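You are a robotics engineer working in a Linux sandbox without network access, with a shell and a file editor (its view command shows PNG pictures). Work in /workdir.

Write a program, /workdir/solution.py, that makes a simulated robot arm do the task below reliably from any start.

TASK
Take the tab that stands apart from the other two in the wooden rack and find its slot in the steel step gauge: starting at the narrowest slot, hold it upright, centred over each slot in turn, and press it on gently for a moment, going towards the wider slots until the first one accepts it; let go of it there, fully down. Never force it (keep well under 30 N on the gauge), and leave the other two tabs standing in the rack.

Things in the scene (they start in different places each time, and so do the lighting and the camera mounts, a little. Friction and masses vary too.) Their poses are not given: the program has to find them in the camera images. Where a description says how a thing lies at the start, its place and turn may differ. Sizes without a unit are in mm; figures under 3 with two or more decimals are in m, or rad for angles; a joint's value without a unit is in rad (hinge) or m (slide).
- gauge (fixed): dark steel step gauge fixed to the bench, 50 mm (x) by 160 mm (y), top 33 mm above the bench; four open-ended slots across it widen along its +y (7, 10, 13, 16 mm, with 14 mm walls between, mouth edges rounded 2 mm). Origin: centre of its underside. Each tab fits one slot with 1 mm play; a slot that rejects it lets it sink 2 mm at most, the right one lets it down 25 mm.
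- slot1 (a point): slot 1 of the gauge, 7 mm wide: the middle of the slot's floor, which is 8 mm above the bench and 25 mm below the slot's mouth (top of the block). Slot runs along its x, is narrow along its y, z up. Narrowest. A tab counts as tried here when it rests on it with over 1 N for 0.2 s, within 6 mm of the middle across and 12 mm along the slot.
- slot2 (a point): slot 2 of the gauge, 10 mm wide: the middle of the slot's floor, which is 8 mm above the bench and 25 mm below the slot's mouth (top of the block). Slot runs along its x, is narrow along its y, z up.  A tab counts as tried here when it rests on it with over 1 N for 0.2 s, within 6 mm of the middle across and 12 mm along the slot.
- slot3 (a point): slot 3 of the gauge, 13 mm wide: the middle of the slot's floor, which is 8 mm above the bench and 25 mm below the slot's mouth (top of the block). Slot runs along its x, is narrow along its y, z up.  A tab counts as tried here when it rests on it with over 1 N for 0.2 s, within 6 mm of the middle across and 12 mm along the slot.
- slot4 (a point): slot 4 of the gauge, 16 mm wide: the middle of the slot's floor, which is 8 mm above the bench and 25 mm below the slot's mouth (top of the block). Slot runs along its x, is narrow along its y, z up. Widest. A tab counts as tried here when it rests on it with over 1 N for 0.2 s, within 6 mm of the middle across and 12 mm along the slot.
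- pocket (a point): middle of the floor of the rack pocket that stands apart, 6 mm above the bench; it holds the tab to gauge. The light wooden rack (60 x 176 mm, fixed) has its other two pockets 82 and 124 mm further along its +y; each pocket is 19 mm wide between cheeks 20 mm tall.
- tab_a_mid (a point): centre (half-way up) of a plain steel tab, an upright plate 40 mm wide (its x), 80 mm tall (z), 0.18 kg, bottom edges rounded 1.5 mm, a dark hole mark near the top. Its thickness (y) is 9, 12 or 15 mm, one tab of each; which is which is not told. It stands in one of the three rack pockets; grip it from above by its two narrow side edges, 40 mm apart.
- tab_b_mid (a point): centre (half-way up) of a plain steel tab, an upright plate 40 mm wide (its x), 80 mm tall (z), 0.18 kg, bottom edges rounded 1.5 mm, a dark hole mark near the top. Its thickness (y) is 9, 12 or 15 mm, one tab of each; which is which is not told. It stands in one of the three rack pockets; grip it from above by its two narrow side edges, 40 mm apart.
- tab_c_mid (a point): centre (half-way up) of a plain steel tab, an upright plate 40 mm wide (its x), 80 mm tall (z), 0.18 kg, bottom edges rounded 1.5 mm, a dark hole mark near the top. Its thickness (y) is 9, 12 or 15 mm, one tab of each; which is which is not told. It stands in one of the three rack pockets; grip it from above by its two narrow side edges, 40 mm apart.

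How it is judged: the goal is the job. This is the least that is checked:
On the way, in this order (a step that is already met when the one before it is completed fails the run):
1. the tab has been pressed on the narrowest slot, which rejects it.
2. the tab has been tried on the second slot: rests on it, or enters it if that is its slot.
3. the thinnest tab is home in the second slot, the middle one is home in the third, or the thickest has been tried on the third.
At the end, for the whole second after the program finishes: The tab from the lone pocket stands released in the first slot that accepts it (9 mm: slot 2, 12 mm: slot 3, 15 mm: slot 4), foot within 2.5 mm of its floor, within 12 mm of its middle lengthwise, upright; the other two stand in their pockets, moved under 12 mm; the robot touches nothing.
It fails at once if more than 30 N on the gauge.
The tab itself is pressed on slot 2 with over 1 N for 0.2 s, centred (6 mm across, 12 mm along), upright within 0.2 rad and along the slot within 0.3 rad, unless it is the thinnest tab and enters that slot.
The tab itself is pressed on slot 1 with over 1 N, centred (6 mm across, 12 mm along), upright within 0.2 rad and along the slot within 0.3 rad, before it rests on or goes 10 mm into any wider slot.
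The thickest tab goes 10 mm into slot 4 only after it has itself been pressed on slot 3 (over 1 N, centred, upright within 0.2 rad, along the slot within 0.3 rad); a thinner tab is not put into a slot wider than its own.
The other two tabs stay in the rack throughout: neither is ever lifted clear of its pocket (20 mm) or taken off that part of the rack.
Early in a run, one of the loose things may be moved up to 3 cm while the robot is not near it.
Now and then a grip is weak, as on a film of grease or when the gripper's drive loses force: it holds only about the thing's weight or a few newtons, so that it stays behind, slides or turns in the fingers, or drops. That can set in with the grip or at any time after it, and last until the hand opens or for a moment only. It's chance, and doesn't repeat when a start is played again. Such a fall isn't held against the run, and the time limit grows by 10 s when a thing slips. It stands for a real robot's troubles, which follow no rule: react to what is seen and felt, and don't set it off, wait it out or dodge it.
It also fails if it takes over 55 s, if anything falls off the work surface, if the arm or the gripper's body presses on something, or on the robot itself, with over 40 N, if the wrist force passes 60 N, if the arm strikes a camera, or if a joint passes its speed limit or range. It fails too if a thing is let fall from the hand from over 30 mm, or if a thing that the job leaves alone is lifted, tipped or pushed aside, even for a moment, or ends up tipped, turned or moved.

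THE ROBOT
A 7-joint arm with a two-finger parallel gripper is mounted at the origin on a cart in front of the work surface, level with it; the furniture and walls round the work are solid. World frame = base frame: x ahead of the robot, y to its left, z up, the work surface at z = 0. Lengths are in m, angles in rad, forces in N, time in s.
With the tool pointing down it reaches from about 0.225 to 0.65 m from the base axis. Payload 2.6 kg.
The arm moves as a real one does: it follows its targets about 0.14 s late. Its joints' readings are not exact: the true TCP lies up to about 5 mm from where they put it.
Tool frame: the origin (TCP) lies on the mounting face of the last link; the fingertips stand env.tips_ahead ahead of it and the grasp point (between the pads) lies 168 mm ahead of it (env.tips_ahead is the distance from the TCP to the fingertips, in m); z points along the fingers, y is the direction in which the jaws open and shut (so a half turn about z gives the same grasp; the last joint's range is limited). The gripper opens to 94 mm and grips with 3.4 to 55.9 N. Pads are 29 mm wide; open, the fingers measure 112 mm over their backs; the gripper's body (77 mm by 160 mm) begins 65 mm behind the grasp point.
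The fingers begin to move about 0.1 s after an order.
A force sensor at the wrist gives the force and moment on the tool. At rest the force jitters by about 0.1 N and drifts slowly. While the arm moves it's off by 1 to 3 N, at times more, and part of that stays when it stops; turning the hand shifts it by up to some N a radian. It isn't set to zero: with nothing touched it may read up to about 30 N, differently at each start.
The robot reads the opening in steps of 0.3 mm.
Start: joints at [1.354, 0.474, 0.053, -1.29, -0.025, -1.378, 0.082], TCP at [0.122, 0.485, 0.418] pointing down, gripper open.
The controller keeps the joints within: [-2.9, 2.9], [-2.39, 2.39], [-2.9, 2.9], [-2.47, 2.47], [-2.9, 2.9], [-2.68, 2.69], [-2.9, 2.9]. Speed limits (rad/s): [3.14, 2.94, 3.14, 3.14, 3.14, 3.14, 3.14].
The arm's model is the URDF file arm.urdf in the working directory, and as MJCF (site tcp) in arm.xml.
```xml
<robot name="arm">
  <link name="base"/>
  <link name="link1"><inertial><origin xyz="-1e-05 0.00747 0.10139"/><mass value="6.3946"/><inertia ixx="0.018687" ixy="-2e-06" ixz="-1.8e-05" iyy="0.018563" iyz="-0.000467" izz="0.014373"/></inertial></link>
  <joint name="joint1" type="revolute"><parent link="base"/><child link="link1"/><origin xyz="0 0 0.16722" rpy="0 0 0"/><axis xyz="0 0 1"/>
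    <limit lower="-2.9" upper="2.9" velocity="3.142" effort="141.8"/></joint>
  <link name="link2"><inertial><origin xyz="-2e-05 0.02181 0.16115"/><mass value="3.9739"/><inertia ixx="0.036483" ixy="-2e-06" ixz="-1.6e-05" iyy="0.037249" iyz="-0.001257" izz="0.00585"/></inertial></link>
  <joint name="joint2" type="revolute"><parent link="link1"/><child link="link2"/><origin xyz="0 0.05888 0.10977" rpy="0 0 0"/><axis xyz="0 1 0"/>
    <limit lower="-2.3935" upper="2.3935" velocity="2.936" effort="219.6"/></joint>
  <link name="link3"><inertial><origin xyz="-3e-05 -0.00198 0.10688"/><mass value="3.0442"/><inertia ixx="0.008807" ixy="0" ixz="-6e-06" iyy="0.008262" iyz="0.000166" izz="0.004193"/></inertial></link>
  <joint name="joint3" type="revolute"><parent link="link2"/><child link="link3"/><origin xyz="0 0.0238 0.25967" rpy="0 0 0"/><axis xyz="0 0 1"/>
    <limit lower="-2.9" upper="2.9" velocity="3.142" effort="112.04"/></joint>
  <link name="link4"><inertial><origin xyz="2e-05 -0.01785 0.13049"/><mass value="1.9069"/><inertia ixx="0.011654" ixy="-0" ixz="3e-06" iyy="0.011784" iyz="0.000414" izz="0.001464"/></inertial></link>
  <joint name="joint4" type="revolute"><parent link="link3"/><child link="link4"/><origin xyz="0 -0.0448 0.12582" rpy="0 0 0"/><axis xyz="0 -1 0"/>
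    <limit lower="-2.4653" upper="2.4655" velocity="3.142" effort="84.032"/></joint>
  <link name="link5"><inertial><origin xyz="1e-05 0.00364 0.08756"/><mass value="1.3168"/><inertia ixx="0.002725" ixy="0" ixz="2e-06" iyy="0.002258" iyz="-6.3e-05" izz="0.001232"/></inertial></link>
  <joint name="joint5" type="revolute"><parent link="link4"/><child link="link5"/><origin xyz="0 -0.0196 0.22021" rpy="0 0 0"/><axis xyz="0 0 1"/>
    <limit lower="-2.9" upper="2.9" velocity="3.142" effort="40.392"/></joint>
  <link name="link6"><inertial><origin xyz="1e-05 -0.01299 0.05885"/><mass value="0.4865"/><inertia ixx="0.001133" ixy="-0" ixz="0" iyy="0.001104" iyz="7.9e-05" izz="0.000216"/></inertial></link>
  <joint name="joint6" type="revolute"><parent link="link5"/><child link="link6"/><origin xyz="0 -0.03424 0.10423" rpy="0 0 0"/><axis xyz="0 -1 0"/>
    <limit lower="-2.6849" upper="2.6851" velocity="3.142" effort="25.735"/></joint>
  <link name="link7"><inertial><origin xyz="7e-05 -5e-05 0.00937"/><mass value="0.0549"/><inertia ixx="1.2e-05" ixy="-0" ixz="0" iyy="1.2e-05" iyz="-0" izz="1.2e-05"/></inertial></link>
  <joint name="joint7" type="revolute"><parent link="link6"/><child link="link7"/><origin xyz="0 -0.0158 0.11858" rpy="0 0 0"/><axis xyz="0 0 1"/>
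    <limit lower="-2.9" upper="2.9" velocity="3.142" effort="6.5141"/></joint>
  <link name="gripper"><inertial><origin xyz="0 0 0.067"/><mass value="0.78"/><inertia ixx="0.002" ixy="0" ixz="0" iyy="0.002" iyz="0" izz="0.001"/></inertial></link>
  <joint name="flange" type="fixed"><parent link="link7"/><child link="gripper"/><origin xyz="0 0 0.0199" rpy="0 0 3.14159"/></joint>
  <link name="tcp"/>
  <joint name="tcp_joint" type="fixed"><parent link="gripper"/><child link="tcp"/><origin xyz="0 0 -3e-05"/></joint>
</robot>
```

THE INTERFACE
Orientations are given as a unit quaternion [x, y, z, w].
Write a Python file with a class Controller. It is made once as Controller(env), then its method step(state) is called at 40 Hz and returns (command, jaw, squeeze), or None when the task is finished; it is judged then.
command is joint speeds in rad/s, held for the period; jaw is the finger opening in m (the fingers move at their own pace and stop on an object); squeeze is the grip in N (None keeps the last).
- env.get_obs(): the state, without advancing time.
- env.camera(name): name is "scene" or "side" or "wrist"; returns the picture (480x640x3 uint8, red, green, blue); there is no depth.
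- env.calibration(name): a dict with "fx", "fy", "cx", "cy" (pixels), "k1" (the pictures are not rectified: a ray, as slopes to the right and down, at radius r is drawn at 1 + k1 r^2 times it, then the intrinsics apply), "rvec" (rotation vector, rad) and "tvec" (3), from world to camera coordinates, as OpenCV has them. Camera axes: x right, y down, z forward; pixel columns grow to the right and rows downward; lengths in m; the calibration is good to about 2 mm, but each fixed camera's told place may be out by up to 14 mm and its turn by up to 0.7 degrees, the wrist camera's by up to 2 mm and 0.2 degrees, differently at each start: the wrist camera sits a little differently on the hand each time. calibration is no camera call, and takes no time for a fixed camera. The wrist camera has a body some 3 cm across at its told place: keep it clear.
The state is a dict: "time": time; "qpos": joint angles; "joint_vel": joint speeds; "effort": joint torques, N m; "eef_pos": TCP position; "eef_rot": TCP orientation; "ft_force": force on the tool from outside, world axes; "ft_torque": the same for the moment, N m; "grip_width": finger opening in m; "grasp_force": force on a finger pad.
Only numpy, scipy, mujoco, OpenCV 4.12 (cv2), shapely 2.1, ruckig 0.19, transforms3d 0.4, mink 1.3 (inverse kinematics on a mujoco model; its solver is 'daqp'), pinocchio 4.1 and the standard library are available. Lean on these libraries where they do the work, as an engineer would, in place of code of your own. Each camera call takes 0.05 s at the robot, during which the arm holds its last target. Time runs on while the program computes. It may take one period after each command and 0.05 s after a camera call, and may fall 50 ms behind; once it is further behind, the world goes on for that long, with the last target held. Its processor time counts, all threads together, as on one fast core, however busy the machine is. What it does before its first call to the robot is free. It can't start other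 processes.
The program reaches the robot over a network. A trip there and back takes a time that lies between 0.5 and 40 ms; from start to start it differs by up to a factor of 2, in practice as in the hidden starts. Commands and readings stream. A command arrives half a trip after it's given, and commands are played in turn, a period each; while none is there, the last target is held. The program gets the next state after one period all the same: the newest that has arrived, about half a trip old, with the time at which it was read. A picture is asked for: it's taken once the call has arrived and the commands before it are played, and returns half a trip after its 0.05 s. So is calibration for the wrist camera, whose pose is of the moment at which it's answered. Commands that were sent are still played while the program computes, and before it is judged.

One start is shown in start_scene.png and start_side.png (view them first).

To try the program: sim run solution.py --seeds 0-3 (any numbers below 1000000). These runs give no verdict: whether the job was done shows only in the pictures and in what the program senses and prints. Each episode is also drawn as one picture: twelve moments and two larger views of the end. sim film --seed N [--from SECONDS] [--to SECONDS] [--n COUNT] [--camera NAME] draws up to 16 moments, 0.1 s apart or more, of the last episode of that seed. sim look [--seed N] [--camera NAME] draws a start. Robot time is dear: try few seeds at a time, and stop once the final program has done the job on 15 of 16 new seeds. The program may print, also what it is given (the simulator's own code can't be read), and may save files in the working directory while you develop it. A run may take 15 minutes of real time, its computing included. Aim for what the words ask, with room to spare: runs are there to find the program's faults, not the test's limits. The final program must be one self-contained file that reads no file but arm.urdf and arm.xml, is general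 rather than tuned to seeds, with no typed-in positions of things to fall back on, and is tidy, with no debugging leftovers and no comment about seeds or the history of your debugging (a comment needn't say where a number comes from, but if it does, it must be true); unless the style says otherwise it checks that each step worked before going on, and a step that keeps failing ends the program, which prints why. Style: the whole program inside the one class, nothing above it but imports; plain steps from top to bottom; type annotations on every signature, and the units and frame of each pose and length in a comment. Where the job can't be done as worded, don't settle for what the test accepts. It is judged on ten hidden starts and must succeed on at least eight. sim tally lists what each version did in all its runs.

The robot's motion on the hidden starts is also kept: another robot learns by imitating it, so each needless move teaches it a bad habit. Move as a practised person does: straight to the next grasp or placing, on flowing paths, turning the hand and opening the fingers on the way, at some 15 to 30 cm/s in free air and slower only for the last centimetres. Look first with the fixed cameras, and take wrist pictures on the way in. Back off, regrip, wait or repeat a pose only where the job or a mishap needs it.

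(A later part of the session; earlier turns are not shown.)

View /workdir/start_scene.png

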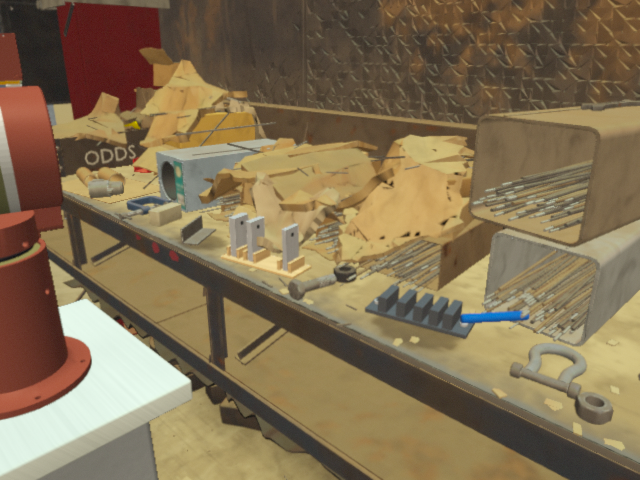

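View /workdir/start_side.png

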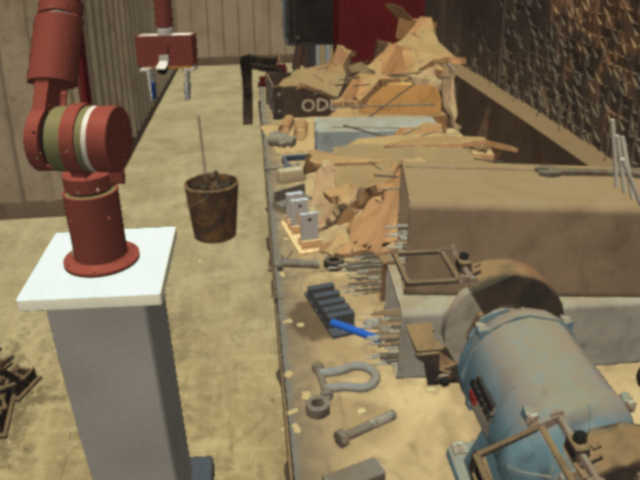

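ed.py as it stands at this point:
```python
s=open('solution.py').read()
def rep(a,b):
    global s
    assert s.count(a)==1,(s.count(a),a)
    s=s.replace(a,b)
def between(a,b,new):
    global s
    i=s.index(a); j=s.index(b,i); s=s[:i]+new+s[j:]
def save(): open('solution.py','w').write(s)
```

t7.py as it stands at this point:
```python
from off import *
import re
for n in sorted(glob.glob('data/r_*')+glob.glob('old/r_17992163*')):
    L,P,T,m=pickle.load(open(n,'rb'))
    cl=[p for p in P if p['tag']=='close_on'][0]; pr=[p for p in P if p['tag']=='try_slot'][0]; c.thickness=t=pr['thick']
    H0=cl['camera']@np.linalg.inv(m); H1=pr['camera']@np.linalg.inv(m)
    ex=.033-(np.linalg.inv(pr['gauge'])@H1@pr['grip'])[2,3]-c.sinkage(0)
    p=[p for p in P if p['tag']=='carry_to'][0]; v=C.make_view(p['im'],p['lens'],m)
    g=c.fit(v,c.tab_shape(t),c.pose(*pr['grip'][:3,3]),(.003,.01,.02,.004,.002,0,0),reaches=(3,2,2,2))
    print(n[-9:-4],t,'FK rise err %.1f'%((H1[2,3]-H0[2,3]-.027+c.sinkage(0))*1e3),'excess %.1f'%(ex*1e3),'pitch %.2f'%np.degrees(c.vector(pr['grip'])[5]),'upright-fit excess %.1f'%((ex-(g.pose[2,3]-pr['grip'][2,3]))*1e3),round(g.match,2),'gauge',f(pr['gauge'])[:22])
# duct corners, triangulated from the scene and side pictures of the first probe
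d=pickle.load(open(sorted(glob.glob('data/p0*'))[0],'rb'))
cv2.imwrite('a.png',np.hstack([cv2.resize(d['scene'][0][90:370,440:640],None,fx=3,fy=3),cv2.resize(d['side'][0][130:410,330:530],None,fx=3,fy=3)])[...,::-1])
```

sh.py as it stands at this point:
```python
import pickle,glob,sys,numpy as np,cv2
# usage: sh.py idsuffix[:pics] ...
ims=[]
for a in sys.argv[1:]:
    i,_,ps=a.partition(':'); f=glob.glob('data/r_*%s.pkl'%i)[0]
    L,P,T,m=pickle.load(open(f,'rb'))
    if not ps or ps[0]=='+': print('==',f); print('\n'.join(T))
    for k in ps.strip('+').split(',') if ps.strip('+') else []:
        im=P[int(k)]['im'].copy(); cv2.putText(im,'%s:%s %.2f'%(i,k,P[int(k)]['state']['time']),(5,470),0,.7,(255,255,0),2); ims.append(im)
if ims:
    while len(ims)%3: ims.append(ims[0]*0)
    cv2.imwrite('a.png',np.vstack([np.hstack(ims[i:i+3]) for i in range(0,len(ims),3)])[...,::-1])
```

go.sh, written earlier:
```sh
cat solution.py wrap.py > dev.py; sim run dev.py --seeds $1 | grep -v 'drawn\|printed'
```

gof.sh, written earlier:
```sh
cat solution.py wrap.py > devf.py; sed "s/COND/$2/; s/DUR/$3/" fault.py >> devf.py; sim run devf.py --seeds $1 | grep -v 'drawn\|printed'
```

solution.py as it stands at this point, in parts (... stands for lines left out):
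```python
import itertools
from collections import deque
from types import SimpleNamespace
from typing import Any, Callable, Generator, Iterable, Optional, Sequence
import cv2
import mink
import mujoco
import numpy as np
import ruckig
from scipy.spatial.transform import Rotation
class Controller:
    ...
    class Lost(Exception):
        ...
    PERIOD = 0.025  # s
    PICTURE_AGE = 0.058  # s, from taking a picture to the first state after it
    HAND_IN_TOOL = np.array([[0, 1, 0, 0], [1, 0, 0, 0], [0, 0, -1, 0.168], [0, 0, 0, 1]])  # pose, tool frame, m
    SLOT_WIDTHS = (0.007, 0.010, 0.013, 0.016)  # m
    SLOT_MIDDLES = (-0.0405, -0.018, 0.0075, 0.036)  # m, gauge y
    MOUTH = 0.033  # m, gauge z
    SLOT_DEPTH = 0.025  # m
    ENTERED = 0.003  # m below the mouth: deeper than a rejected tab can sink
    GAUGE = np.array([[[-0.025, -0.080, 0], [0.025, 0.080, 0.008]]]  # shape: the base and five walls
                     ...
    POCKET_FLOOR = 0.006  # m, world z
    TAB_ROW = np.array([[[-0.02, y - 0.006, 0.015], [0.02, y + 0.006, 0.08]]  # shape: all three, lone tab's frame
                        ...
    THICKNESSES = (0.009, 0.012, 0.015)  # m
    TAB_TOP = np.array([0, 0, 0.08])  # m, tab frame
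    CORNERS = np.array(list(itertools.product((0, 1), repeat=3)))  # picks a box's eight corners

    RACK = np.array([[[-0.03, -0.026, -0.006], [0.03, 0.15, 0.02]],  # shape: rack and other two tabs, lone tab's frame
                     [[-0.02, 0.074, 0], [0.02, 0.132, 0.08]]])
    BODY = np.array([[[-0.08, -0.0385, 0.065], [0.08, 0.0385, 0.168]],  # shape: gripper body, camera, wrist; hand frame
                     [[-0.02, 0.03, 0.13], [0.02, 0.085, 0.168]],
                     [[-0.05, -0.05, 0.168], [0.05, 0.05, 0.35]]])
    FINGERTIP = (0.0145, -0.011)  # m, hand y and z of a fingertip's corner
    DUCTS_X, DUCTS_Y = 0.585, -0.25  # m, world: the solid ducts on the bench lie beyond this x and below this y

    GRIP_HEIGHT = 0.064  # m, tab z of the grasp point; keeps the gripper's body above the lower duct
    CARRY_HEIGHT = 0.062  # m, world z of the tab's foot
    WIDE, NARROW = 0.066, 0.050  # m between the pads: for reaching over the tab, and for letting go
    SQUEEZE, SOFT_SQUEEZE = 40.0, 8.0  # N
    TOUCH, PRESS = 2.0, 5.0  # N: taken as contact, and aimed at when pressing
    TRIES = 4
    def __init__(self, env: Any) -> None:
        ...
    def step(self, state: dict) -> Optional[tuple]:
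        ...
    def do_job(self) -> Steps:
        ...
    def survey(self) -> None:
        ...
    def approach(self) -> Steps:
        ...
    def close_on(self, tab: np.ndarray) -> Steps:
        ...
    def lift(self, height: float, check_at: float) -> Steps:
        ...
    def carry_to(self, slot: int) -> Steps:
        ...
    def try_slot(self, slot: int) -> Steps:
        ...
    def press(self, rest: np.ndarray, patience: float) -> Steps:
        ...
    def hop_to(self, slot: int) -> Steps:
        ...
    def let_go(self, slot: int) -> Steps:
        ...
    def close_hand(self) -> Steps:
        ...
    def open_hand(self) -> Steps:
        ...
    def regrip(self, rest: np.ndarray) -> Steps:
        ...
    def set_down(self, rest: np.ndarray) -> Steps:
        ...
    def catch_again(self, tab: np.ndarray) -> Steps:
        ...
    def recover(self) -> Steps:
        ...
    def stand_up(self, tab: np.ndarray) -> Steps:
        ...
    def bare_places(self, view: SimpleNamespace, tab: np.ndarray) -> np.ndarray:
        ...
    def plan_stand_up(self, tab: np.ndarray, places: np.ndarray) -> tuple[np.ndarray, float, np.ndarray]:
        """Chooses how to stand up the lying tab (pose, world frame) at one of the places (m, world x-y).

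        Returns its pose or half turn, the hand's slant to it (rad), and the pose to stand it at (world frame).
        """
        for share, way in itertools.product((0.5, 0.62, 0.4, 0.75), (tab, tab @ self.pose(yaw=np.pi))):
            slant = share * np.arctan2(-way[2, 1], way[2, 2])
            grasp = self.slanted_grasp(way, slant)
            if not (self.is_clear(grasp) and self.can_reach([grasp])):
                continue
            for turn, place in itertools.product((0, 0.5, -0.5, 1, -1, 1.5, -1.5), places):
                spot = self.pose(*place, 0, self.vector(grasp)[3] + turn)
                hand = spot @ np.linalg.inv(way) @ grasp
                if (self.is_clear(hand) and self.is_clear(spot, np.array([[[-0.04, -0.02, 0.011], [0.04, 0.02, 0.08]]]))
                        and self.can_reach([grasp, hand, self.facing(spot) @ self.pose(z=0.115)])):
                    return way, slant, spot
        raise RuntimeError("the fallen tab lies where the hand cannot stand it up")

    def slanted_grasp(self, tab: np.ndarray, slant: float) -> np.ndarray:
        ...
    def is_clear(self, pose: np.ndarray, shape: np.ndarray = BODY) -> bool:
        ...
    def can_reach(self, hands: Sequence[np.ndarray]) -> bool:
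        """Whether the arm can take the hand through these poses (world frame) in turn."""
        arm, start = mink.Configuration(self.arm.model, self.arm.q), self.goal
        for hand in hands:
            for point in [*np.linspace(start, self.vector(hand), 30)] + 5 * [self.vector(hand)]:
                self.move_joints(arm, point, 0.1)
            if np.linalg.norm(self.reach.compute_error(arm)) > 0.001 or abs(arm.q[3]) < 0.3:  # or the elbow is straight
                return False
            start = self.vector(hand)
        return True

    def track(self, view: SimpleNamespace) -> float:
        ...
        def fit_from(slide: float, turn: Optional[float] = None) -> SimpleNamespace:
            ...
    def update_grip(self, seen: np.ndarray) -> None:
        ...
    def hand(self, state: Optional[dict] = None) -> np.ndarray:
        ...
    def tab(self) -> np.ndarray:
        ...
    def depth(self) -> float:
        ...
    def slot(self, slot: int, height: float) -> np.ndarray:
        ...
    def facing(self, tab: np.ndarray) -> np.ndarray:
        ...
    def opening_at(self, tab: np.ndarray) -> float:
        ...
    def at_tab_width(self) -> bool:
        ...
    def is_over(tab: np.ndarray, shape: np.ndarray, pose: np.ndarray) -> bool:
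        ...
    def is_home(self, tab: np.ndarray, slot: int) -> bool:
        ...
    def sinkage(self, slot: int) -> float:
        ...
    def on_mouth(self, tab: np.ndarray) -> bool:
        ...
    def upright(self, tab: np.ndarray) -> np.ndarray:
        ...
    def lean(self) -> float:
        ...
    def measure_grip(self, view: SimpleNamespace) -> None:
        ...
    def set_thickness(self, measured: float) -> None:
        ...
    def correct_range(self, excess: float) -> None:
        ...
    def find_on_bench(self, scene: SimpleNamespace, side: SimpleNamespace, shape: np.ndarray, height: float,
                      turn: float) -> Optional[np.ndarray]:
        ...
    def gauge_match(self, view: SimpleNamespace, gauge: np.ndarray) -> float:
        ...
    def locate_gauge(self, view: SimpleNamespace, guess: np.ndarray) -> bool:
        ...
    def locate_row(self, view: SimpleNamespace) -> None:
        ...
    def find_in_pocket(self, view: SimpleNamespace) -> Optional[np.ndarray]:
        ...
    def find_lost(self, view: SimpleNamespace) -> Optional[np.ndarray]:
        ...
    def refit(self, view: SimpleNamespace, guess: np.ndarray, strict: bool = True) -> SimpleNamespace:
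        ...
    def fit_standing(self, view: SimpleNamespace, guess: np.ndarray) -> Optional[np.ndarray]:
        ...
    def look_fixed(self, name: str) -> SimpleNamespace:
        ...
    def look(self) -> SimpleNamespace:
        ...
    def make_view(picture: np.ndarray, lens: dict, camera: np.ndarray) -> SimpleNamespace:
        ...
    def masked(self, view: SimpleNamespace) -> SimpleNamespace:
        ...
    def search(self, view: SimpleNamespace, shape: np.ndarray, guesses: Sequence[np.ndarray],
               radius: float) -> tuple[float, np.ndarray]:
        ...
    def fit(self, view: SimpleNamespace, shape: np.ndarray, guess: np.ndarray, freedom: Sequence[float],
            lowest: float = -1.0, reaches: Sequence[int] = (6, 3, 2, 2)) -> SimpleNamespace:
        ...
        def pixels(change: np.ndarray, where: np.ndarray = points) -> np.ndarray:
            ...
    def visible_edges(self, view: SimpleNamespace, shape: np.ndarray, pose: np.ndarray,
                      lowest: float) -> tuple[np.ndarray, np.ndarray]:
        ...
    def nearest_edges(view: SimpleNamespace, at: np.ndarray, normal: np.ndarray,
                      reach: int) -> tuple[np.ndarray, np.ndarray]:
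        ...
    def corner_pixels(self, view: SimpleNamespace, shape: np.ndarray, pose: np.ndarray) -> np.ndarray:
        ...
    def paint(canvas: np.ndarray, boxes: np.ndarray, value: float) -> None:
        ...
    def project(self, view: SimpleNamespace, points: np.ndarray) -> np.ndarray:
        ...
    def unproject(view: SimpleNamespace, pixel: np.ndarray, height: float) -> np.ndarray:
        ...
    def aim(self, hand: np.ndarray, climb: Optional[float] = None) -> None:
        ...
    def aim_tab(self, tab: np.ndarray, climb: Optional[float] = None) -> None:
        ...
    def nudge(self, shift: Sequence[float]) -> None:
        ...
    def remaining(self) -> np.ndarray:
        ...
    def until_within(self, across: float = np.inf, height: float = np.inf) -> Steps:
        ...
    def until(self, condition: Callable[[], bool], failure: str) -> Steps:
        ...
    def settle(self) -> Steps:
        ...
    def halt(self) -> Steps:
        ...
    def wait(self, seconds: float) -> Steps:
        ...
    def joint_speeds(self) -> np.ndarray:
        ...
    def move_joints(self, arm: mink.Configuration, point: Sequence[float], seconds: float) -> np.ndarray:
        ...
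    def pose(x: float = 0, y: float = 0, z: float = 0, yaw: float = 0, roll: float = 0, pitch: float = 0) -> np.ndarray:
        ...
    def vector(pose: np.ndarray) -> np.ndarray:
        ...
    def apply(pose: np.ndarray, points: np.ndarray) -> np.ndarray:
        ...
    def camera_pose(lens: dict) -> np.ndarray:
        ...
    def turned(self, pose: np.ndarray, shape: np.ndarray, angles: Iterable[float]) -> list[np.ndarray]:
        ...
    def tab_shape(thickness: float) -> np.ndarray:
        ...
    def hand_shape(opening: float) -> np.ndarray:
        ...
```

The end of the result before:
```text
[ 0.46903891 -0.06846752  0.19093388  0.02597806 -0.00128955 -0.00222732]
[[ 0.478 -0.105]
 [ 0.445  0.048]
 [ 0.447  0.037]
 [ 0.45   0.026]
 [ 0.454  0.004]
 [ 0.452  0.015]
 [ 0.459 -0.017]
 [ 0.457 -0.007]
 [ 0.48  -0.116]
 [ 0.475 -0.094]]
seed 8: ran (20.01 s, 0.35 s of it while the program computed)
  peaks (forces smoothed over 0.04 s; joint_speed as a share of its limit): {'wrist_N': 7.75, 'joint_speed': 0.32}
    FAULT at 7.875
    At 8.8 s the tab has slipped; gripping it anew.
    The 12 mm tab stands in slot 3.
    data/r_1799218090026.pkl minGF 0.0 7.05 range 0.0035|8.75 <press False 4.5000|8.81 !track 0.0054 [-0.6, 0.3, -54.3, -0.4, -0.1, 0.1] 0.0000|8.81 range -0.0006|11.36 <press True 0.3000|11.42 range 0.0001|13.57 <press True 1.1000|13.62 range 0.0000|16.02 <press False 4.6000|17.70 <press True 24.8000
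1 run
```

```bash
cd /workdir && sh gof.sh 8 "s.tag=='hop_to' and abs(s.path.current_velocity[1])>0.05" 0.8; sim tally | tail -3; ls -t pics | head -1
```

```text
seed 8: stopped at 23.02 s: the arm or the gripper's body pressed on something with over 40 N (arm wrist1 on duct_top_c1) (23.02 s, 0.59 s of it while the program computed)
  peaks (forces smoothed over 0.04 s; joint_speed as a share of its limit): {'wrist_N': 5.64, 'joint_speed': 0.59}
    FAULT at 8.9917
    At 10.0 s the tab has left the fingers; looking for it.
1 run
version 15, devf.py: 1 runs, on seeds 8; peak wrist force 8 N, highest fall 0 mm, largest shift of a thing to be left alone 0 mm
version 16, devf.py: 1 runs, on seeds 8; peak wrist force 6 N, highest fall 1 mm, largest shift of a thing to be left alone 0 mm
The program as it stands hasn't run.
film_65_8.png
```

View /workdir/pics/film_65_8.png

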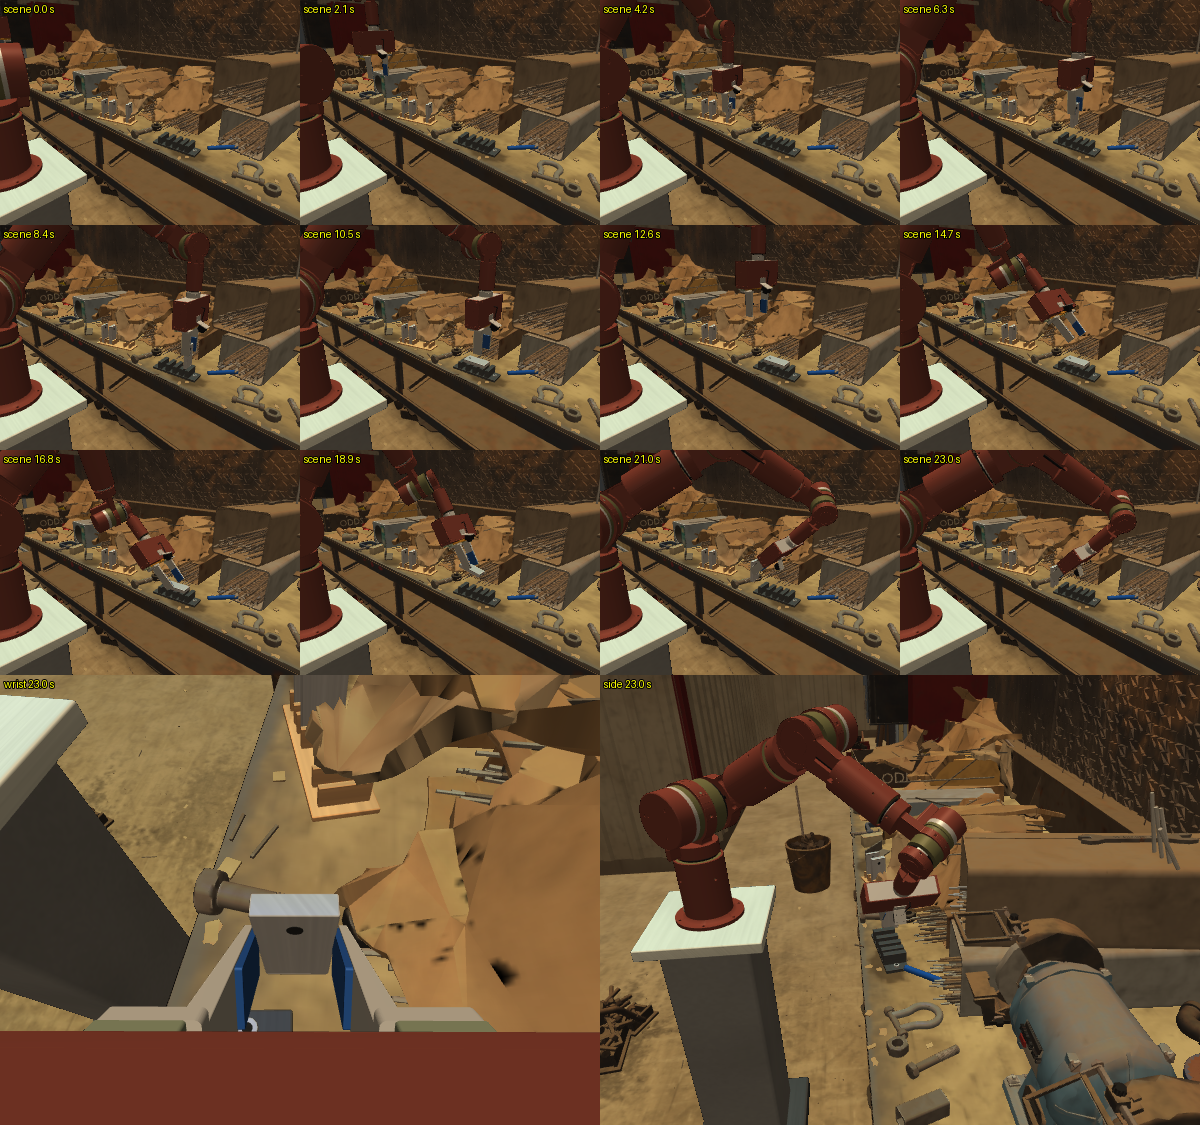

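```bash
cd /workdir && cat arm.xml | cut -c1-220; ls -t data | head -3
```

```text
<mujoco model="arm">
  <compiler angle="radian" eulerseq="XYZ"/>
  <worldbody>
    <body name="link1" pos="0 0 0.16722" euler="0 0 0">
      <joint name="joint1" axis="0 0 1" range="-2.9 2.9" armature="4.03"/>
      <inertial pos="-1e-05 0.00747 0.10139" mass="6.3946" fullinertia="0.018687 0.018563 0.014373 -2e-06 -1.8e-05 -0.000467"/>
      <body name="link2" pos="0 0.05888 0.10977" euler="0 0 0">
        <joint name="joint2" axis="0 1 0" range="-2.3935 2.3935" armature="10.8"/>
        <inertial pos="-2e-05 0.02181 0.16115" mass="3.9739" fullinertia="0.036483 0.037249 0.00585 -2e-06 -1.6e-05 -0.001257"/>
        <body name="link3" pos="0 0.0238 0.25967" euler="0 0 0">
          <joint name="joint3" axis="0 0 1" range="-2.9 2.9" armature="2.33"/>
          <inertial pos="-3e-05 -0.00198 0.10688" mass="3.0442" fullinertia="0.008807 0.008262 0.004193 0 -6e-06 0.000166"/>
          <body name="link4" pos="0 -0.0448 0.12582" euler="0 0 0">
            <joint name="joint4" axis="0 -1 0" range="-2.4653 2.4655" armature="2.22"/>
            <inertial pos="2e-05 -0.01785 0.13049" mass="1.9069" fullinertia="0.011654 0.011784 0.001464 -0 3e-06 0.000414"/>
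            <body name="link5" pos="0 -0.0196 0.22021" euler="0 0 0">
              <joint name="joint5" axis="0 0 1" range="-2.9 2.9" armature="0.339"/>
              <inertial pos="1e-05 0.00364 0.08756" mass="1.3168" fullinertia="0.002725 0.002258 0.001232 0 2e-06 -6.3e-05"/>
              <body name="link6" pos="0 -0.03424 0.10423" euler="0 0 0">
                <joint name="joint6" axis="0 -1 0" range="-2.6849 2.6851" armature="0.236"/>
                <inertial pos="1e-05 -0.01299 0.05885" mass="0.4865" fullinertia="0.001133 0.001104 0.000216 -0 0 7.9e-05"/>
                <body name="link7" pos="0 -0.0158 0.11858" euler="0 0 0">
                  <joint name="joint7" axis="0 0 1" range="-2.9 2.9" armature="0.0128"/>
                  <inertial pos="7e-05 -5e-05 0.00937" mass="0.0549" fullinertia="1.2e-05 1.2e-05 1.2e-05 -0 0 -0"/>
                  <body name="gripper" pos="0 0 0.0199" euler="0 0 3.14159">
                    <inertial pos="0 0 0.067" mass="0.78" diaginertia="0.002 0.002 0.001"/>
                    <site name="tcp" pos="0 0 -3e-05"/>
                  </body>
                </body>
              </body>
            </body>
          </body>
        </body>
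      </body>
    </body>
  </worldbody>
</mujoco>
r_1799218090026.pkl
p0_1799216793818.pkl
p0_1799216793592.pkl
```

```bash
cd /workdir && cat > e.py <<'EOF'
from ed import *
import ed
rep('''    DUCTS_X, DUCTS_Y = 0.585, -0.25  # m, world: the solid ducts on the bench lie beyond this x and below this y
''','''    WRIST_RADIUS = 0.1  # m, of the wrist's housing about joint 6
    DUCTS_X, DUCTS_Y, DUCTS_Z = 0.585, -0.25, 0.3  # m, world: solid ducts fill the space past this x, below y and z
''')
rep('''        """Whether the arm can take the hand through these poses (world frame) in turn."""''',
'''        """Whether the arm can take the hand through these poses (world frame) in turn, its wrist off the ducts."""''')
rep('''                self.move_joints(arm, point, 0.1)
''','''                self.move_joints(arm, point, 0.1)
                gaps = (arm.data.body("link6").xpos - (self.DUCTS_X, self.DUCTS_Y, self.DUCTS_Z)) * (-1, 1, 1)  # m
                if np.linalg.norm(np.maximum(gaps, 0)) < self.WRIST_RADIUS:
                    return False
''')
ed.save()
EOF
python e.py; cat > t7.py <<'EOF'
import pickle,numpy as np,time,mink
from solution import Controller as C
L,P,T,m=pickle.load(open('old/r_1799217721772.pkl','rb'))
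class E:
    def get_obs(s): return P[11]['state']
    def calibration(s,n): return dict(P[11]['lens'])
c=C(E()); c.thickness=.012; rng=np.random.default_rng(0); n=0
for i in range(40):
    c.gauge=C.pose(rng.uniform(.46,.51),rng.uniform(-.31,-.21),0,rng.uniform(-.25,.25)); c.pocket=C.pose(rng.uniform(.44,.47),rng.uniform(.03,.09),.006,rng.uniform(-.25,.25))
    kind=i%4
    if kind==0: tab=c.gauge@C.pose(0,-.04,.039,pitch=-np.pi/2)
    if kind==1: tab=c.gauge@C.pose(0,-.02,.039,pitch=np.pi/2)
    if kind==2: tab=C.pose(.47,rng.uniform(-.08,-.04),.006,rng.uniform(-.2,.2),pitch=np.pi/2)
    if kind==3: tab=C.pose(.47,rng.uniform(-.08,-.04),.006,rng.uniform(-.2,.2),pitch=-np.pi/2)
    pl=np.linspace(c.gauge[:2,3],c.pocket[:2,3],25); y=pl[:,1]
    pl=pl[((y>c.gauge[1,3]+.1)&(y<-.08))|(y>-.01)]
    c.goal=np.r_[(0.6*c.gauge+.4*c.pocket)[:2,3],.19,0,0,0]
    for _ in range(30): c.move_joints(c.arm,c.goal,.1)
    t=time.time()
    try: w,sl,sp=c.plan_stand_up(tab,pl); r=(round(sl,2),C.vector(sp)[[0,1,3]].round(2))
    except RuntimeError: r=None
    print(kind,C.vector(c.gauge)[[0,1,3]].round(2),r,round(time.time()-t,2))
EOF
python t7.py
```

```text
0 [ 0.49 -0.28 -0.23] (np.float64(0.79), array([ 0.47, -0.16, -0.23])) 0.06
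1 [ 0.49 -0.24  0.02] None 0.07
2 [ 0.5  -0.31  0.11] (np.float64(-0.79), array([ 0.48, -0.18, -0.03])) 0.05
3 [ 0.46 -0.3   0.09] (np.float64(-0.97), array([ 0.46, -0.18,  2.83])) 0.25
0 [ 0.49 -0.24  0.09] (np.float64(0.79), array([ 0.47, -0.12, -0.41])) 0.16
1 [ 0.49 -0.28 -0.01] None 0.1
2 [ 0.49 -0.28  0.05] (np.float64(-1.18), array([ 0.47, -0.14,  0.55])) 0.1
3 [ 0.46 -0.23  0.14] (np.float64(0.97), array([ 0.46, -0.1 , -0.14])) 0.06
0 [ 0.48 -0.23 -0.13] (np.float64(0.79), array([ 0.47, -0.11, -0.13])) 0.05
1 [ 0.46 -0.25 -0.1 ] (np.float64(-0.79), array([ 0.46, -0.13, -0.1 ])) 0.05
2 [ 0.48 -0.3   0.06] (np.float64(-0.79), array([ 0.47, -0.18, -0.03])) 0.05
3 [ 0.49 -0.21  0.22] (np.float64(-0.79), array([ 0.46, -0.01, -2.03])) 0.2
0 [ 0.48 -0.24  0.11] (np.float64(0.79), array([ 0.47, -0.1 , -0.39])) 0.14
1 [ 0.51 -0.21 -0.24] (np.float64(-0.79), array([ 0.49, -0.09, -0.24])) 0.05
2 [ 0.47 -0.21  0.19] None 0.04
3 [ 0.47 -0.26 -0.03] None 0.26
0 [ 0.5  -0.31  0.13] (np.float64(0.79), array([ 0.48, -0.18, -0.37])) 0.19
1 [ 0.5  -0.3  -0.08] None 0.08
2 [ 0.47 -0.29  0.19] (np.float64(-1.18), array([ 0.46, -0.15,  0.52])) 0.1
3 [ 0.5  -0.25 -0.11] (np.float64(1.18), array([ 0.46, -0.  , -0.05])) 0.07
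0 [ 0.49 -0.25  0.17] (np.float64(0.79), array([ 0.47, -0.12, -0.33])) 0.16
1 [ 0.46 -0.23 -0.04] (np.float64(-0.79), array([ 0.46, -0.11, -0.04])) 0.04
2 [ 0.46 -0.24 -0.11] (np.float64(-0.79), array([ 0.46, -0.12, -0.18])) 0.04
3 [ 0.48 -0.27 -0.01] (np.float64(-0.79), array([ 0.47, -0.12,  2.79])) 0.22
0 [ 0.5  -0.26 -0.08] (np.float64(0.79), array([ 0.49, -0.1 , -0.08])) 0.09
1 [ 0.5  -0.23  0.08] None 0.0
2 [ 0.5  -0.29 -0.18] None 0.06
3 [ 0.49 -0.25 -0.15] (np.float64(-0.97), array([ 0.47, -0.12,  2.67])) 0.23
0 [ 0.46 -0.23  0.24] (np.float64(0.79), array([ 0.46, -0.12, -0.26])) 0.15
1 [ 0.49 -0.29  0.04] None 0.06
2 [ 0.48 -0.24 -0.16] (np.float64(-0.97), array([ 0.47, -0.11, -0.04])) 0.05
3 [ 0.5  -0.26  0.21] (np.float64(0.97), array([ 0.49, -0.13, -0.17])) 0.06
0 [ 0.5  -0.25 -0.  ] (np.float64(0.79), array([ 0.46, -0.01, -0.  ])) 0.12
1 [ 0.5  -0.26  0.  ] None 0.06
2 [ 0.47 -0.23 -0.01] (np.float64(-0.97), array([ 0.47, -0.12, -0.01])) 0.04
3 [ 0.5  -0.25  0.08] None 0.24
0 [ 0.51 -0.23 -0.01] (np.float64(0.79), array([ 0.47, -0.01, -0.01])) 0.09
1 [ 0.5  -0.23  0.15] None 0.0
2 [ 0.48 -0.27  0.02] (np.float64(-1.18), array([ 0.46, -0.13,  0.64])) 0.09
3 [ 0.47 -0.24  0.16] (np.float64(-0.79), array([ 0.47, -0.11,  2.83])) 0.16
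```

```bash
cd /workdir && sed -i 's/(0.5, 0.62, 0.4, 0.75), (tab/(0.5, 0.62, 0.4, 0.75, 0.3, 0.2), (tab/' solution.py && python t7.py | sed 's/np.float64//' | awk '$1==1 || /None/' ; sh gof.sh 8 "s.tag=='hop_to' and abs(s.path.current_velocity[1])>0.05" 0.8; sim tally | tail -2; ls -t pics | head -1
```

```text
1 [ 0.49 -0.24  0.02] None 0.11
1 [ 0.49 -0.28 -0.01] None 0.15
1 [ 0.46 -0.25 -0.1 ] ((-0.79), array([ 0.46, -0.13, -0.1 ])) 0.06
1 [ 0.51 -0.21 -0.24] ((-0.79), array([ 0.49, -0.09, -0.24])) 0.03
2 [ 0.47 -0.21  0.19] None 0.03
3 [ 0.47 -0.26 -0.03] None 0.22
1 [ 0.5  -0.3  -0.08] None 0.11
1 [ 0.46 -0.23 -0.04] ((-0.79), array([ 0.46, -0.11, -0.04])) 0.04
1 [ 0.5  -0.23  0.08] None 0.01
2 [ 0.5  -0.29 -0.18] None 0.07
1 [ 0.49 -0.29  0.04] None 0.07
1 [ 0.5  -0.26  0.  ] None 0.08
3 [ 0.5  -0.25  0.08] None 0.23
1 [ 0.5  -0.23  0.15] None 0.01
seed 8: ran (36.52 s, 0.77 s of it while the program computed)
  peaks (forces smoothed over 0.04 s; joint_speed as a share of its limit): {'wrist_N': 7.37, 'joint_speed': 0.53}
    FAULT at 8.975
    At 9.9 s the tab has left the fingers; looking for it.
    The 12 mm tab stands in slot 3.
    data/r_1799218290048.pkl minGF 0.0 7.07 range 0.0038|8.29 <press True 0.2000|8.35 range 0.0000|17.12 <press False -5.7000|22.90 <press True 35.5000|28.77 range 0.0035|30.02 <press True 1.1000|30.07 range 0.0000|32.48 <press False 4.5000|34.15 <press True 24.9000
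1 run
version 17, devf.py: 1 runs, on seeds 8; peak wrist force 7 N, highest fall 3 mm, largest shift of a thing to be left alone 0 mm
The program as it stands hasn't run.
film_66_8.png
```

```bash
cd /workdir && sed -i 's/(0.5, 0.62, 0.4, 0.75, 0.3, 0.2), (tab/(0.5, 0.62, 0.4, 0.75), (tab/' solution.py && python - <<'EOF'
import pickle,numpy as np
L,P,T,m=pickle.load(open('data/r_1799218090026.pkl','rb'))
t=np.array([l[0]['time'] for l in L]); p=np.array([l[2][:3] for l in L])
for a in np.arange(0,8,.2):
    q=[np.array([np.interp(x,t,p[:,k]) for k in range(3)]) for x in (a,a+.2)]
    print('%.1f %-10s'%(a,L[np.searchsorted(t,a)][3]),(q[0]*1e3).round(), '%3.0f'%(np.linalg.norm(q[1]-q[0])*500),'cm/s')
EOF
```

```text
0.0 approach   [122. 485. 249.]   0 cm/s
0.2 approach   [122. 485. 249.]   0 cm/s
0.4 approach   [122. 485. 249.]   0 cm/s
0.6 approach   [122. 485. 249.]   5 cm/s
0.8 approach   [129. 479. 245.]  22 cm/s
1.0 approach   [159. 447. 238.]  29 cm/s
1.2 approach   [194. 401. 231.]  29 cm/s
1.4 approach   [228. 355. 224.]  29 cm/s
1.6 approach   [263. 309. 216.]  29 cm/s
1.8 approach   [298. 263. 208.]  29 cm/s
2.0 approach   [332. 217. 203.]  29 cm/s
2.2 approach   [363. 170. 194.]  29 cm/s
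2.4 approach   [397. 125. 186.]  29 cm/s
2.6 approach   [433.  80. 179.]  22 cm/s
2.8 approach   [460.  47. 178.]  12 cm/s
3.0 approach   [476.  29. 170.]   8 cm/s
3.2 approach   [479.  28. 154.]   9 cm/s
3.4 close_on   [474.  30. 137.]   7 cm/s
3.6 close_on   [473.  33. 124.]  12 cm/s
3.8 close_on   [472.  34. 101.]  12 cm/s
4.0 close_hand [471.  34.  77.]   5 cm/s
4.2 until      [470.  34.  68.]   0 cm/s
4.4 until      [471.  34.  68.]   2 cm/s
4.6 until      [468.  34.  71.]   7 cm/s
4.8 carry_to   [471.  33.  85.]   8 cm/s
5.0 carry_to   [469.  33. 101.]  14 cm/s
5.2 carry_to   [470.  16. 122.]  15 cm/s
5.4 carry_to   [469. -15. 125.]  22 cm/s
5.6 carry_to   [466. -59. 127.]  23 cm/s
5.8 carry_to   [ 465. -105.  129.]  23 cm/s
6.0 carry_to   [ 463. -150.  129.]  23 cm/s
6.2 carry_to   [ 462. -196.  129.]  23 cm/s
6.4 carry_to   [ 460. -241.  129.]  16 cm/s
6.6 carry_to   [ 459. -272.  128.]   8 cm/s
6.8 carry_to   [ 456. -286.  120.]   5 cm/s
7.0 try_slot   [ 454. -284.  111.]   5 cm/s
7.2 try_slot   [ 452. -277.  104.]   1 cm/s
7.4 press      [ 454. -278.  103.]   2 cm/s
7.6 press      [ 454. -278.   99.]   1 cm/s
7.8 press      [ 454. -278.   96.]   1 cm/s
```

```bash
cd /workdir && python -m pyflakes solution.py; awk 'length>120' solution.py; sim run solution.py --seeds 100-103
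```

```text
seed 100: ran (22.5 s, 0.48 s of it while the program computed)
  peaks (forces smoothed over 0.04 s; joint_speed as a share of its limit): {'wrist_N': 16.16, 'joint_speed': 0.28}
  printed:
    At 5.5 s the tab has slipped; gripping it anew.
    At 9.1 s the tab has slipped; gripping it anew.
    The 9 mm tab stands in slot 2.
seed 101: ran (15.04 s, 0.29 s of it while the program computed)
  peaks (forces smoothed over 0.04 s; joint_speed as a share of its limit): {'wrist_N': 5.76, 'joint_speed': 0.27}
  printed:
    The 9 mm tab stands in slot 2.
seed 102: ran (9.27 s, 0.48 s of it while the program computed)
  peaks (forces smoothed over 0.04 s; joint_speed as a share of its limit): {'wrist_N': 2.99, 'joint_speed': 0.26}
  printed:
    Stopped at 8.0 s: the wrist camera does not show the gauge
seed 103: ran (19.47 s, 0.45 s of it while the program computed)
  peaks (forces smoothed over 0.04 s; joint_speed as a share of its limit): {'wrist_N': 6.56, 'joint_speed': 0.25}
  printed:
    The 15 mm tab stands in slot 4.
seed 100 drawn, picture: /workdir/pics/film_70_100.png
seed 101 drawn, picture: /workdir/pics/film_70_101.png
seed 102 drawn, picture: /workdir/pics/film_70_102.png
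seed 103 drawn, picture: /workdir/pics/film_70_103.png
4 run
```

View /workdir/pics/film_70_102.png

View /workdir/pics/film_70_100.png

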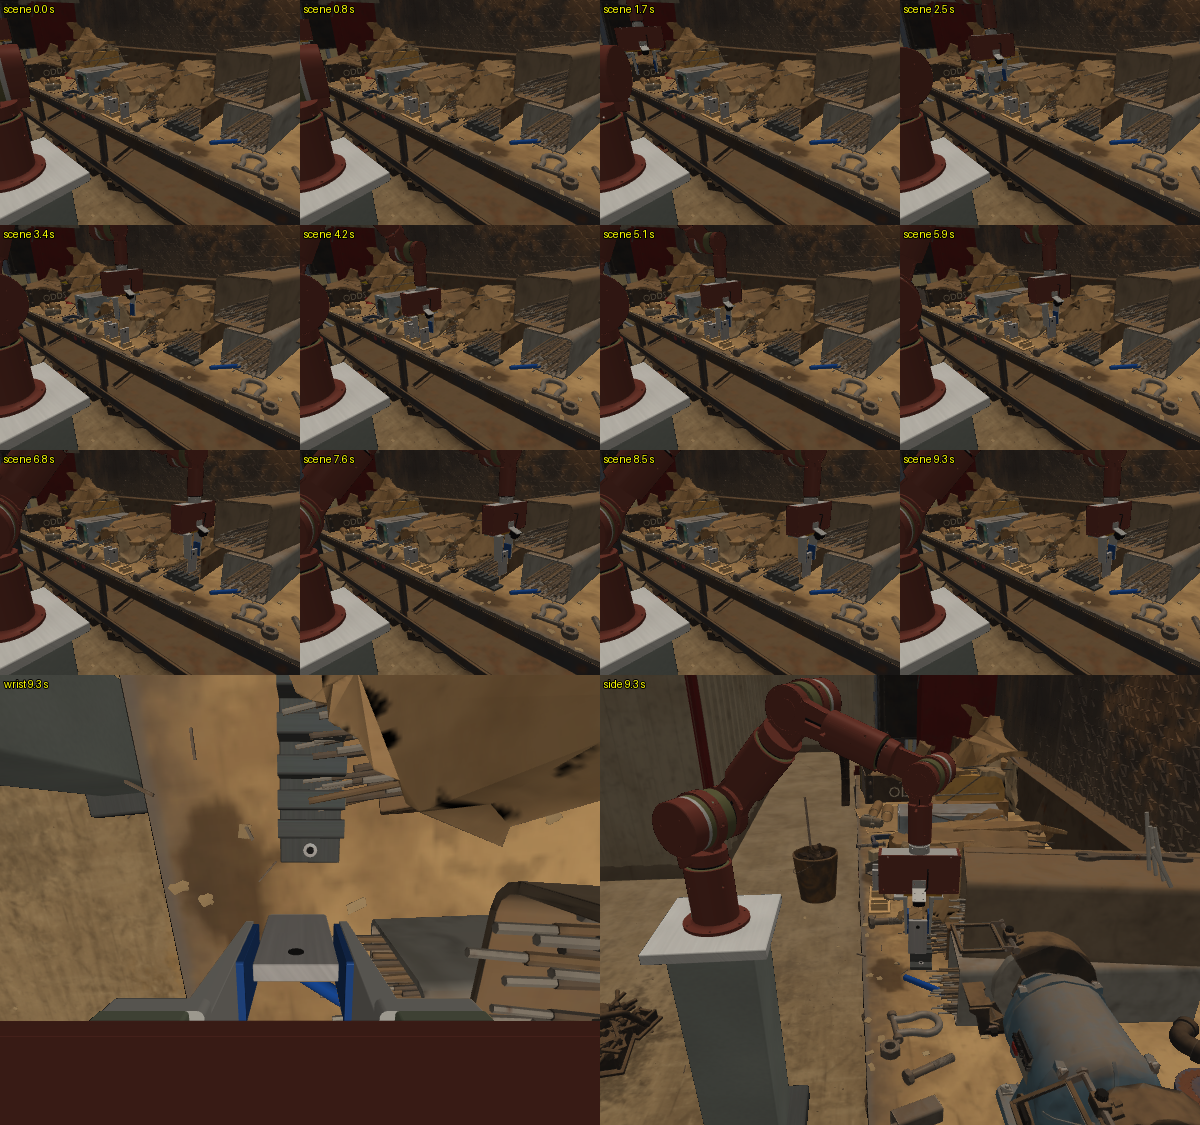

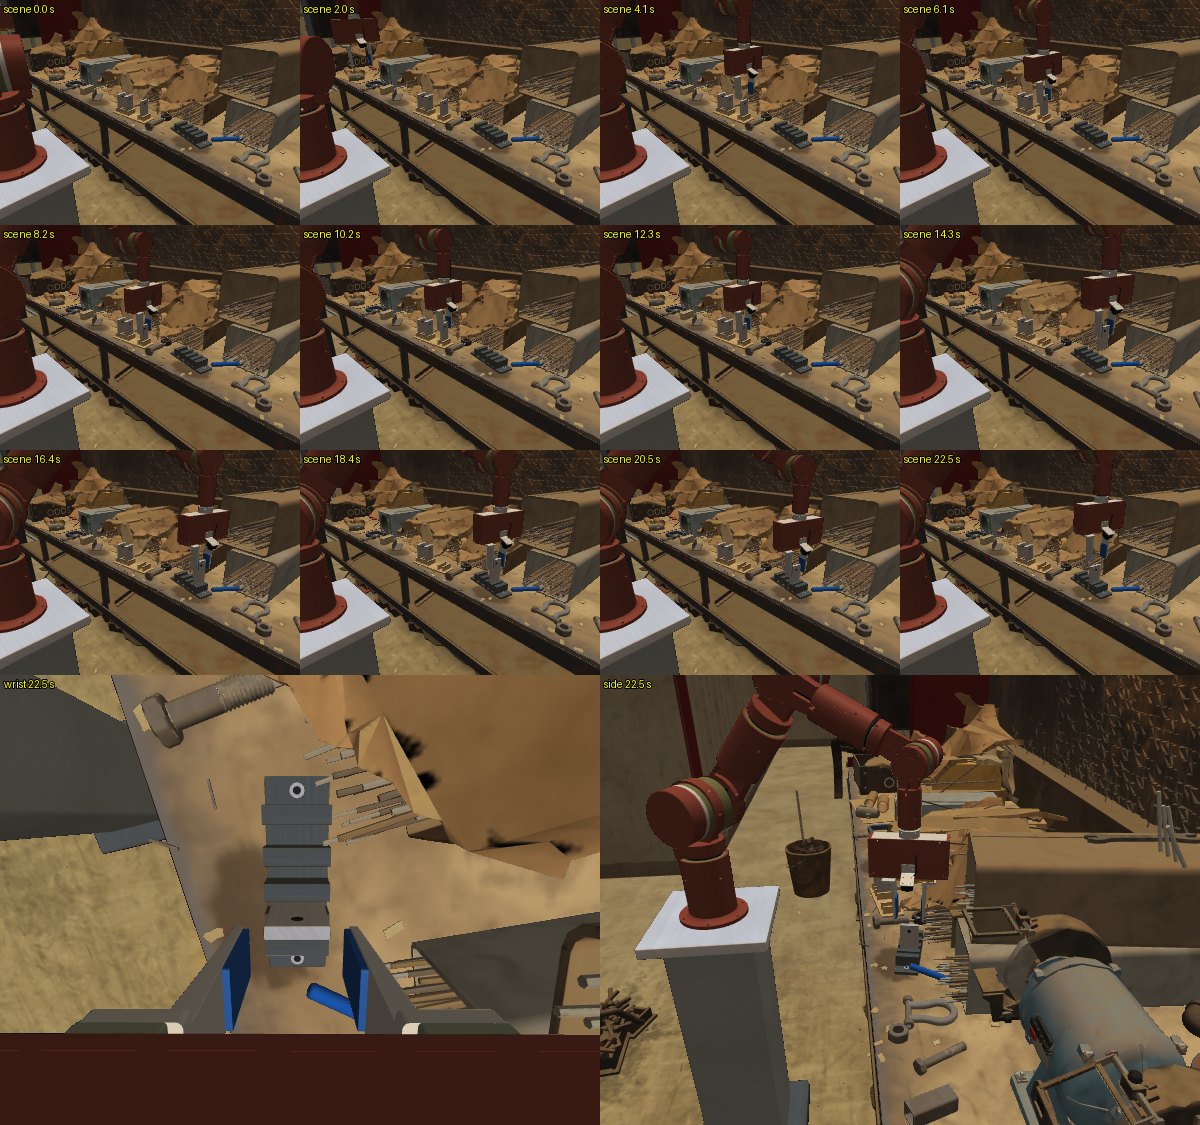

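```bash
cd /workdir && mv data/r_* old/; sh go.sh 100,102; for f in data/r_*; do python sh.py $(basename $f .pkl | cut -c9-) | head -70; done
```

```text
seed 100: ran (14.93 s, 0.47 s of it while the program computed)
  peaks (forces smoothed over 0.04 s; joint_speed as a share of its limit): {'wrist_N': 6.66, 'joint_speed': 0.28}
    The 9 mm tab stands in slot 2.
    data/r_1799218424409.pkl minGF 40.0 7.22 range 0.0029|8.50 <press True 0.9000|8.55 range -0.0001|10.97 <press False 4.7000|12.63 <press True 24.9000
seed 102: ran (9.52 s, 0.73 s of it while the program computed)
  peaks (forces smoothed over 0.04 s; joint_speed as a share of its limit): {'wrist_N': 3.0, 'joint_speed': 0.26}
    Stopped at 8.2 s: the wrist camera does not show the gauge
    data/r_1799218413679.pkl minGF 40.0 
2 run
== data/r_1799218413679.pkl
0.00 PIC 0
0.00 PIC 1
0.00    fit G [519.7, -197.4, -0.0, -6.4, 0.0, 0.0] m0.74 s1.000
0.00    fit G [520.1, -197.3, -0.0, 173.4, 0.0, 0.0] m0.63 s1.000
0.00 >approach
2.99 PIC 2
3.77 PIC 3
3.83    fit t12 [432.7, 29.0, 2.8, -3.2, 0.0, -0.0] m1.00 s0.724
3.83 <approach None
3.83 >close_on [432.7, 29.0, 2.8, -3.2, 0.0, -0.0]
4.38 >close_hand
4.62 <close_hand None
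4.62 PIC 4
4.67    fit t9 [431.4, 28.2, 2.3, -3.2, 0.1, -0.0] m0.96 s0.978
4.67 <close_on None
4.67 >lift 0.0350
4.67 >until <function Controller.lift.<locals>.<lambda> at 0x7f9183da2d40> the hand does not rise
5.05 <until None
5.05 PIC 5
5.10    fit t9 [428.6, 25.5, 73.5, -3.3, 0.5, -0.2] m1.00 s1.000
5.10 track 0.0000 [-0.8, -2.9, -64.7, 0.0, 0.0, 0.0] 40.0000
5.10 <lift None
5.10 >carry_to 0
5.10 >until <function Controller.carry_to.<locals>.<lambda> at 0x7f9183da2d40> the hand does not rise
5.25 <until None
5.65 PIC 6
5.71    fit t9 [441.9, 11.0, 128.0, -3.4, -0.4, -0.0] m1.00 s1.000
5.71 track 0.0000 [-0.8, -2.9, -64.7, 0.0, 0.0, 0.0] 40.0000
5.71    fit t9 [442.4, 11.5, 62.2, -3.4, -0.4, 0.3] m0.99 s1.000
6.73 PIC 7
6.78    fit t9 [492.3, -212.9, 130.3, -5.1, -0.3, 0.4] m1.00 s1.000
6.78 track 0.0000 [-0.6, -2.2, -64.4, -0.2, -0.0, 0.4] 40.0000
6.78    fit G [518.4, -222.4, -11.8, -5.5, -0.0, 0.0] m0.44 s1.000
6.78    fit G [518.2, -222.6, 8.8, 174.4, 0.0, 0.0] m0.35 s1.000
7.11 PIC 8
7.16    fit t9 [507.4, -255.1, 129.8, -5.5, -0.3, 0.2] m1.00 s1.000
7.16 track 0.0000 [-0.6, -2.2, -64.4, -0.2, -0.0, 0.4] 40.0000
7.16    fit G [518.9, -221.4, -0.6, -5.5, 0.0, 0.0] m0.49 s1.000
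7.16    fit G [518.6, -225.0, -0.0, 174.4, -0.0, -0.0] m0.48 s1.000
7.53 PIC 9
7.59    fit t9 [508.2, -265.8, 129.3, -5.2, -0.1, -0.0] m0.99 s1.000
7.59 track 0.0000 [-0.6, -2.2, -64.4, -0.2, -0.0, 0.4] 40.0000
7.59    fit G [519.5, -215.6, -0.9, -5.5, -0.0, 0.0] m0.37 s1.000
7.59    fit G [519.0, -221.5, -0.9, 174.6, -0.0, -0.0] m0.46 s1.000
7.97 PIC 10
8.02    fit t9 [501.8, -295.6, 128.5, -5.6, -0.1, -0.0] m0.94 s1.000
8.02 track 0.0000 [-0.6, -2.2, -64.4, -0.2, -0.0, 0.4] 40.0000
8.02    fit G [519.3, -226.3, 10.7, -5.6, 0.0, 0.0] m0.30 s1.000
8.02    fit G [518.3, -230.4, 0.4, 174.4, -0.0, -0.0] m0.47 s1.000
== data/r_1799218424409.pkl
0.00 PIC 0
0.00 PIC 1
0.00    fit G [499.4, -252.2, 0.0, -13.0, 0.0, 0.0] m0.77 s1.000
0.00    fit G [499.8, -252.4, -0.0, 166.7, 0.0, 0.0] m0.63 s1.000
0.00 >approach
3.03 PIC 2
3.68 PIC 3
3.73    fit t12 [454.8, -49.3, 4.2, 7.1, 0.0, -0.0] m1.00 s0.740
3.73 <approach None
3.73 >close_on [454.8, -49.3, 4.2, 7.1, 0.0, -0.0]
4.36 >close_hand
4.61 <close_hand None
4.61 PIC 4
4.67    fit t9 [454.6, -49.8, 6.1, 6.8, 0.1, 0.0] m0.96 s0.981
4.67 <close_on None
4.67 >lift 0.0350
4.67 >until <function Controller.lift.<locals>.<lambda> at 0x7f82169c63e0> the hand does not rise
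5.04 <until None
5.04 PIC 5
5.09    fit t9 [451.2, -49.9, 77.1, 7.0, 0.5, 0.0] m1.00 s1.000
5.09 track 0.0000 [-0.1, -0.5, -62.2, 0.0, 0.0, 0.0] 40.0000
5.09 <lift None
5.09 >carry_to 0
5.09 >until <function Controller.carry_to.<locals>.<lambda> at 0x7f82169c63e0> the hand does not rise
5.19 <until None
5.59 PIC 6
5.64    fit t9 [458.6, -64.1, 125.7, 5.0, -0.2, -0.1] m1.00 s1.000
5.64 track 0.0000 [-0.1, -0.5, -62.2, 0.0, 0.0, 0.0] 40.0000
5.64    fit t9 [458.9, -64.4, 58.5, 5.0, -0.3, 0.2] m0.99 s1.000
6.52 PIC 7
6.58    fit t9 [471.1, -257.3, 130.8, -9.4, -0.4, 0.3] m1.00 s1.000
6.58 track 0.0000 [-0.4, -0.6, -63.5, -0.1, -0.0, 0.3] 40.0000
6.58    fit G [480.1, -257.7, -0.2, -13.1, 0.0, 0.0] m0.68 s1.000
6.58    fit G [480.1, -259.4, -1.7, 167.3, -0.0, -0.0] m0.41 s1.000
7.17 PIC 8
7.22    fit t9 [472.5, -300.0, 113.0, -13.3, -0.2, -0.0] m0.99 s1.000
7.22 track 0.0000 [-0.4, -0.6, -63.5, -0.1, -0.0, 0.3] 40.0000
7.22    fit G [479.8, -255.0, 1.7, -13.1, -0.1, -0.1] m0.98 s1.000
7.22    fit G [478.1, -262.3, 1.6, 166.9, 0.0, 0.0] m0.44 s1.000
7.22 range 0.0029
7.22 <carry_to None
7.22 >try_slot 0
7.50 >press [470.6, -294.5, 34.8, -13.1, -0.1, -0.1]
8.50 <press True 0.9000
8.50 PIC 9
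8.55    fit t9 [470.5, -295.7, 97.0, -13.1, -0.1, -0.1] m0.99 s1.000
8.55 track 0.0000 [-0.4, 0.3, -60.6, -0.1, -0.0, 0.3] 40.0000
8.55 range -0.0001
8.55 <try_slot False
8.55 >hop_to 1
8.55 >lift 0.0070
8.55 >until <function Controller.lift.<locals>.<lambda> at 0x7f821cbb56c0> the hand does not rise
9.00 <until None
9.00 PIC 10
9.05    fit t9 [467.3, -294.1, 98.9, -13.2, 0.5, 0.0] m1.00 s1.000
9.05 track 0.0000 [-0.4, 0.3, -60.7, -0.1, -0.0, 0.3] 40.0000
9.05 <lift None
9.45 <hop_to None
9.45 >try_slot 1
9.57 >press [475.7, -272.5, 34.8, -13.1, -0.1, -0.1]
10.97 <press False 4.7000
10.97 PIC 11
11.03    fit t9 [475.8, -273.1, 93.3, -13.1, -0.1, -0.0] m0.99 s1.000
11.03 track 0.0000 [-0.4, 0.3, -60.7, -0.1, -0.0, 0.3] 40.0000
11.03 >press [475.7, -272.6, 9.8, -13.1, -0.1, -0.1]
12.63 <press True 24.9000
12.63 PIC 12
12.68    fit t9 [475.5, -273.8, 73.3, -13.1, -0.1, -0.1] m1.00 s1.000
12.68 track 0.0000 [-0.4, 0.3, -60.7, -0.1, -0.0, 0.3] 40.0000
```

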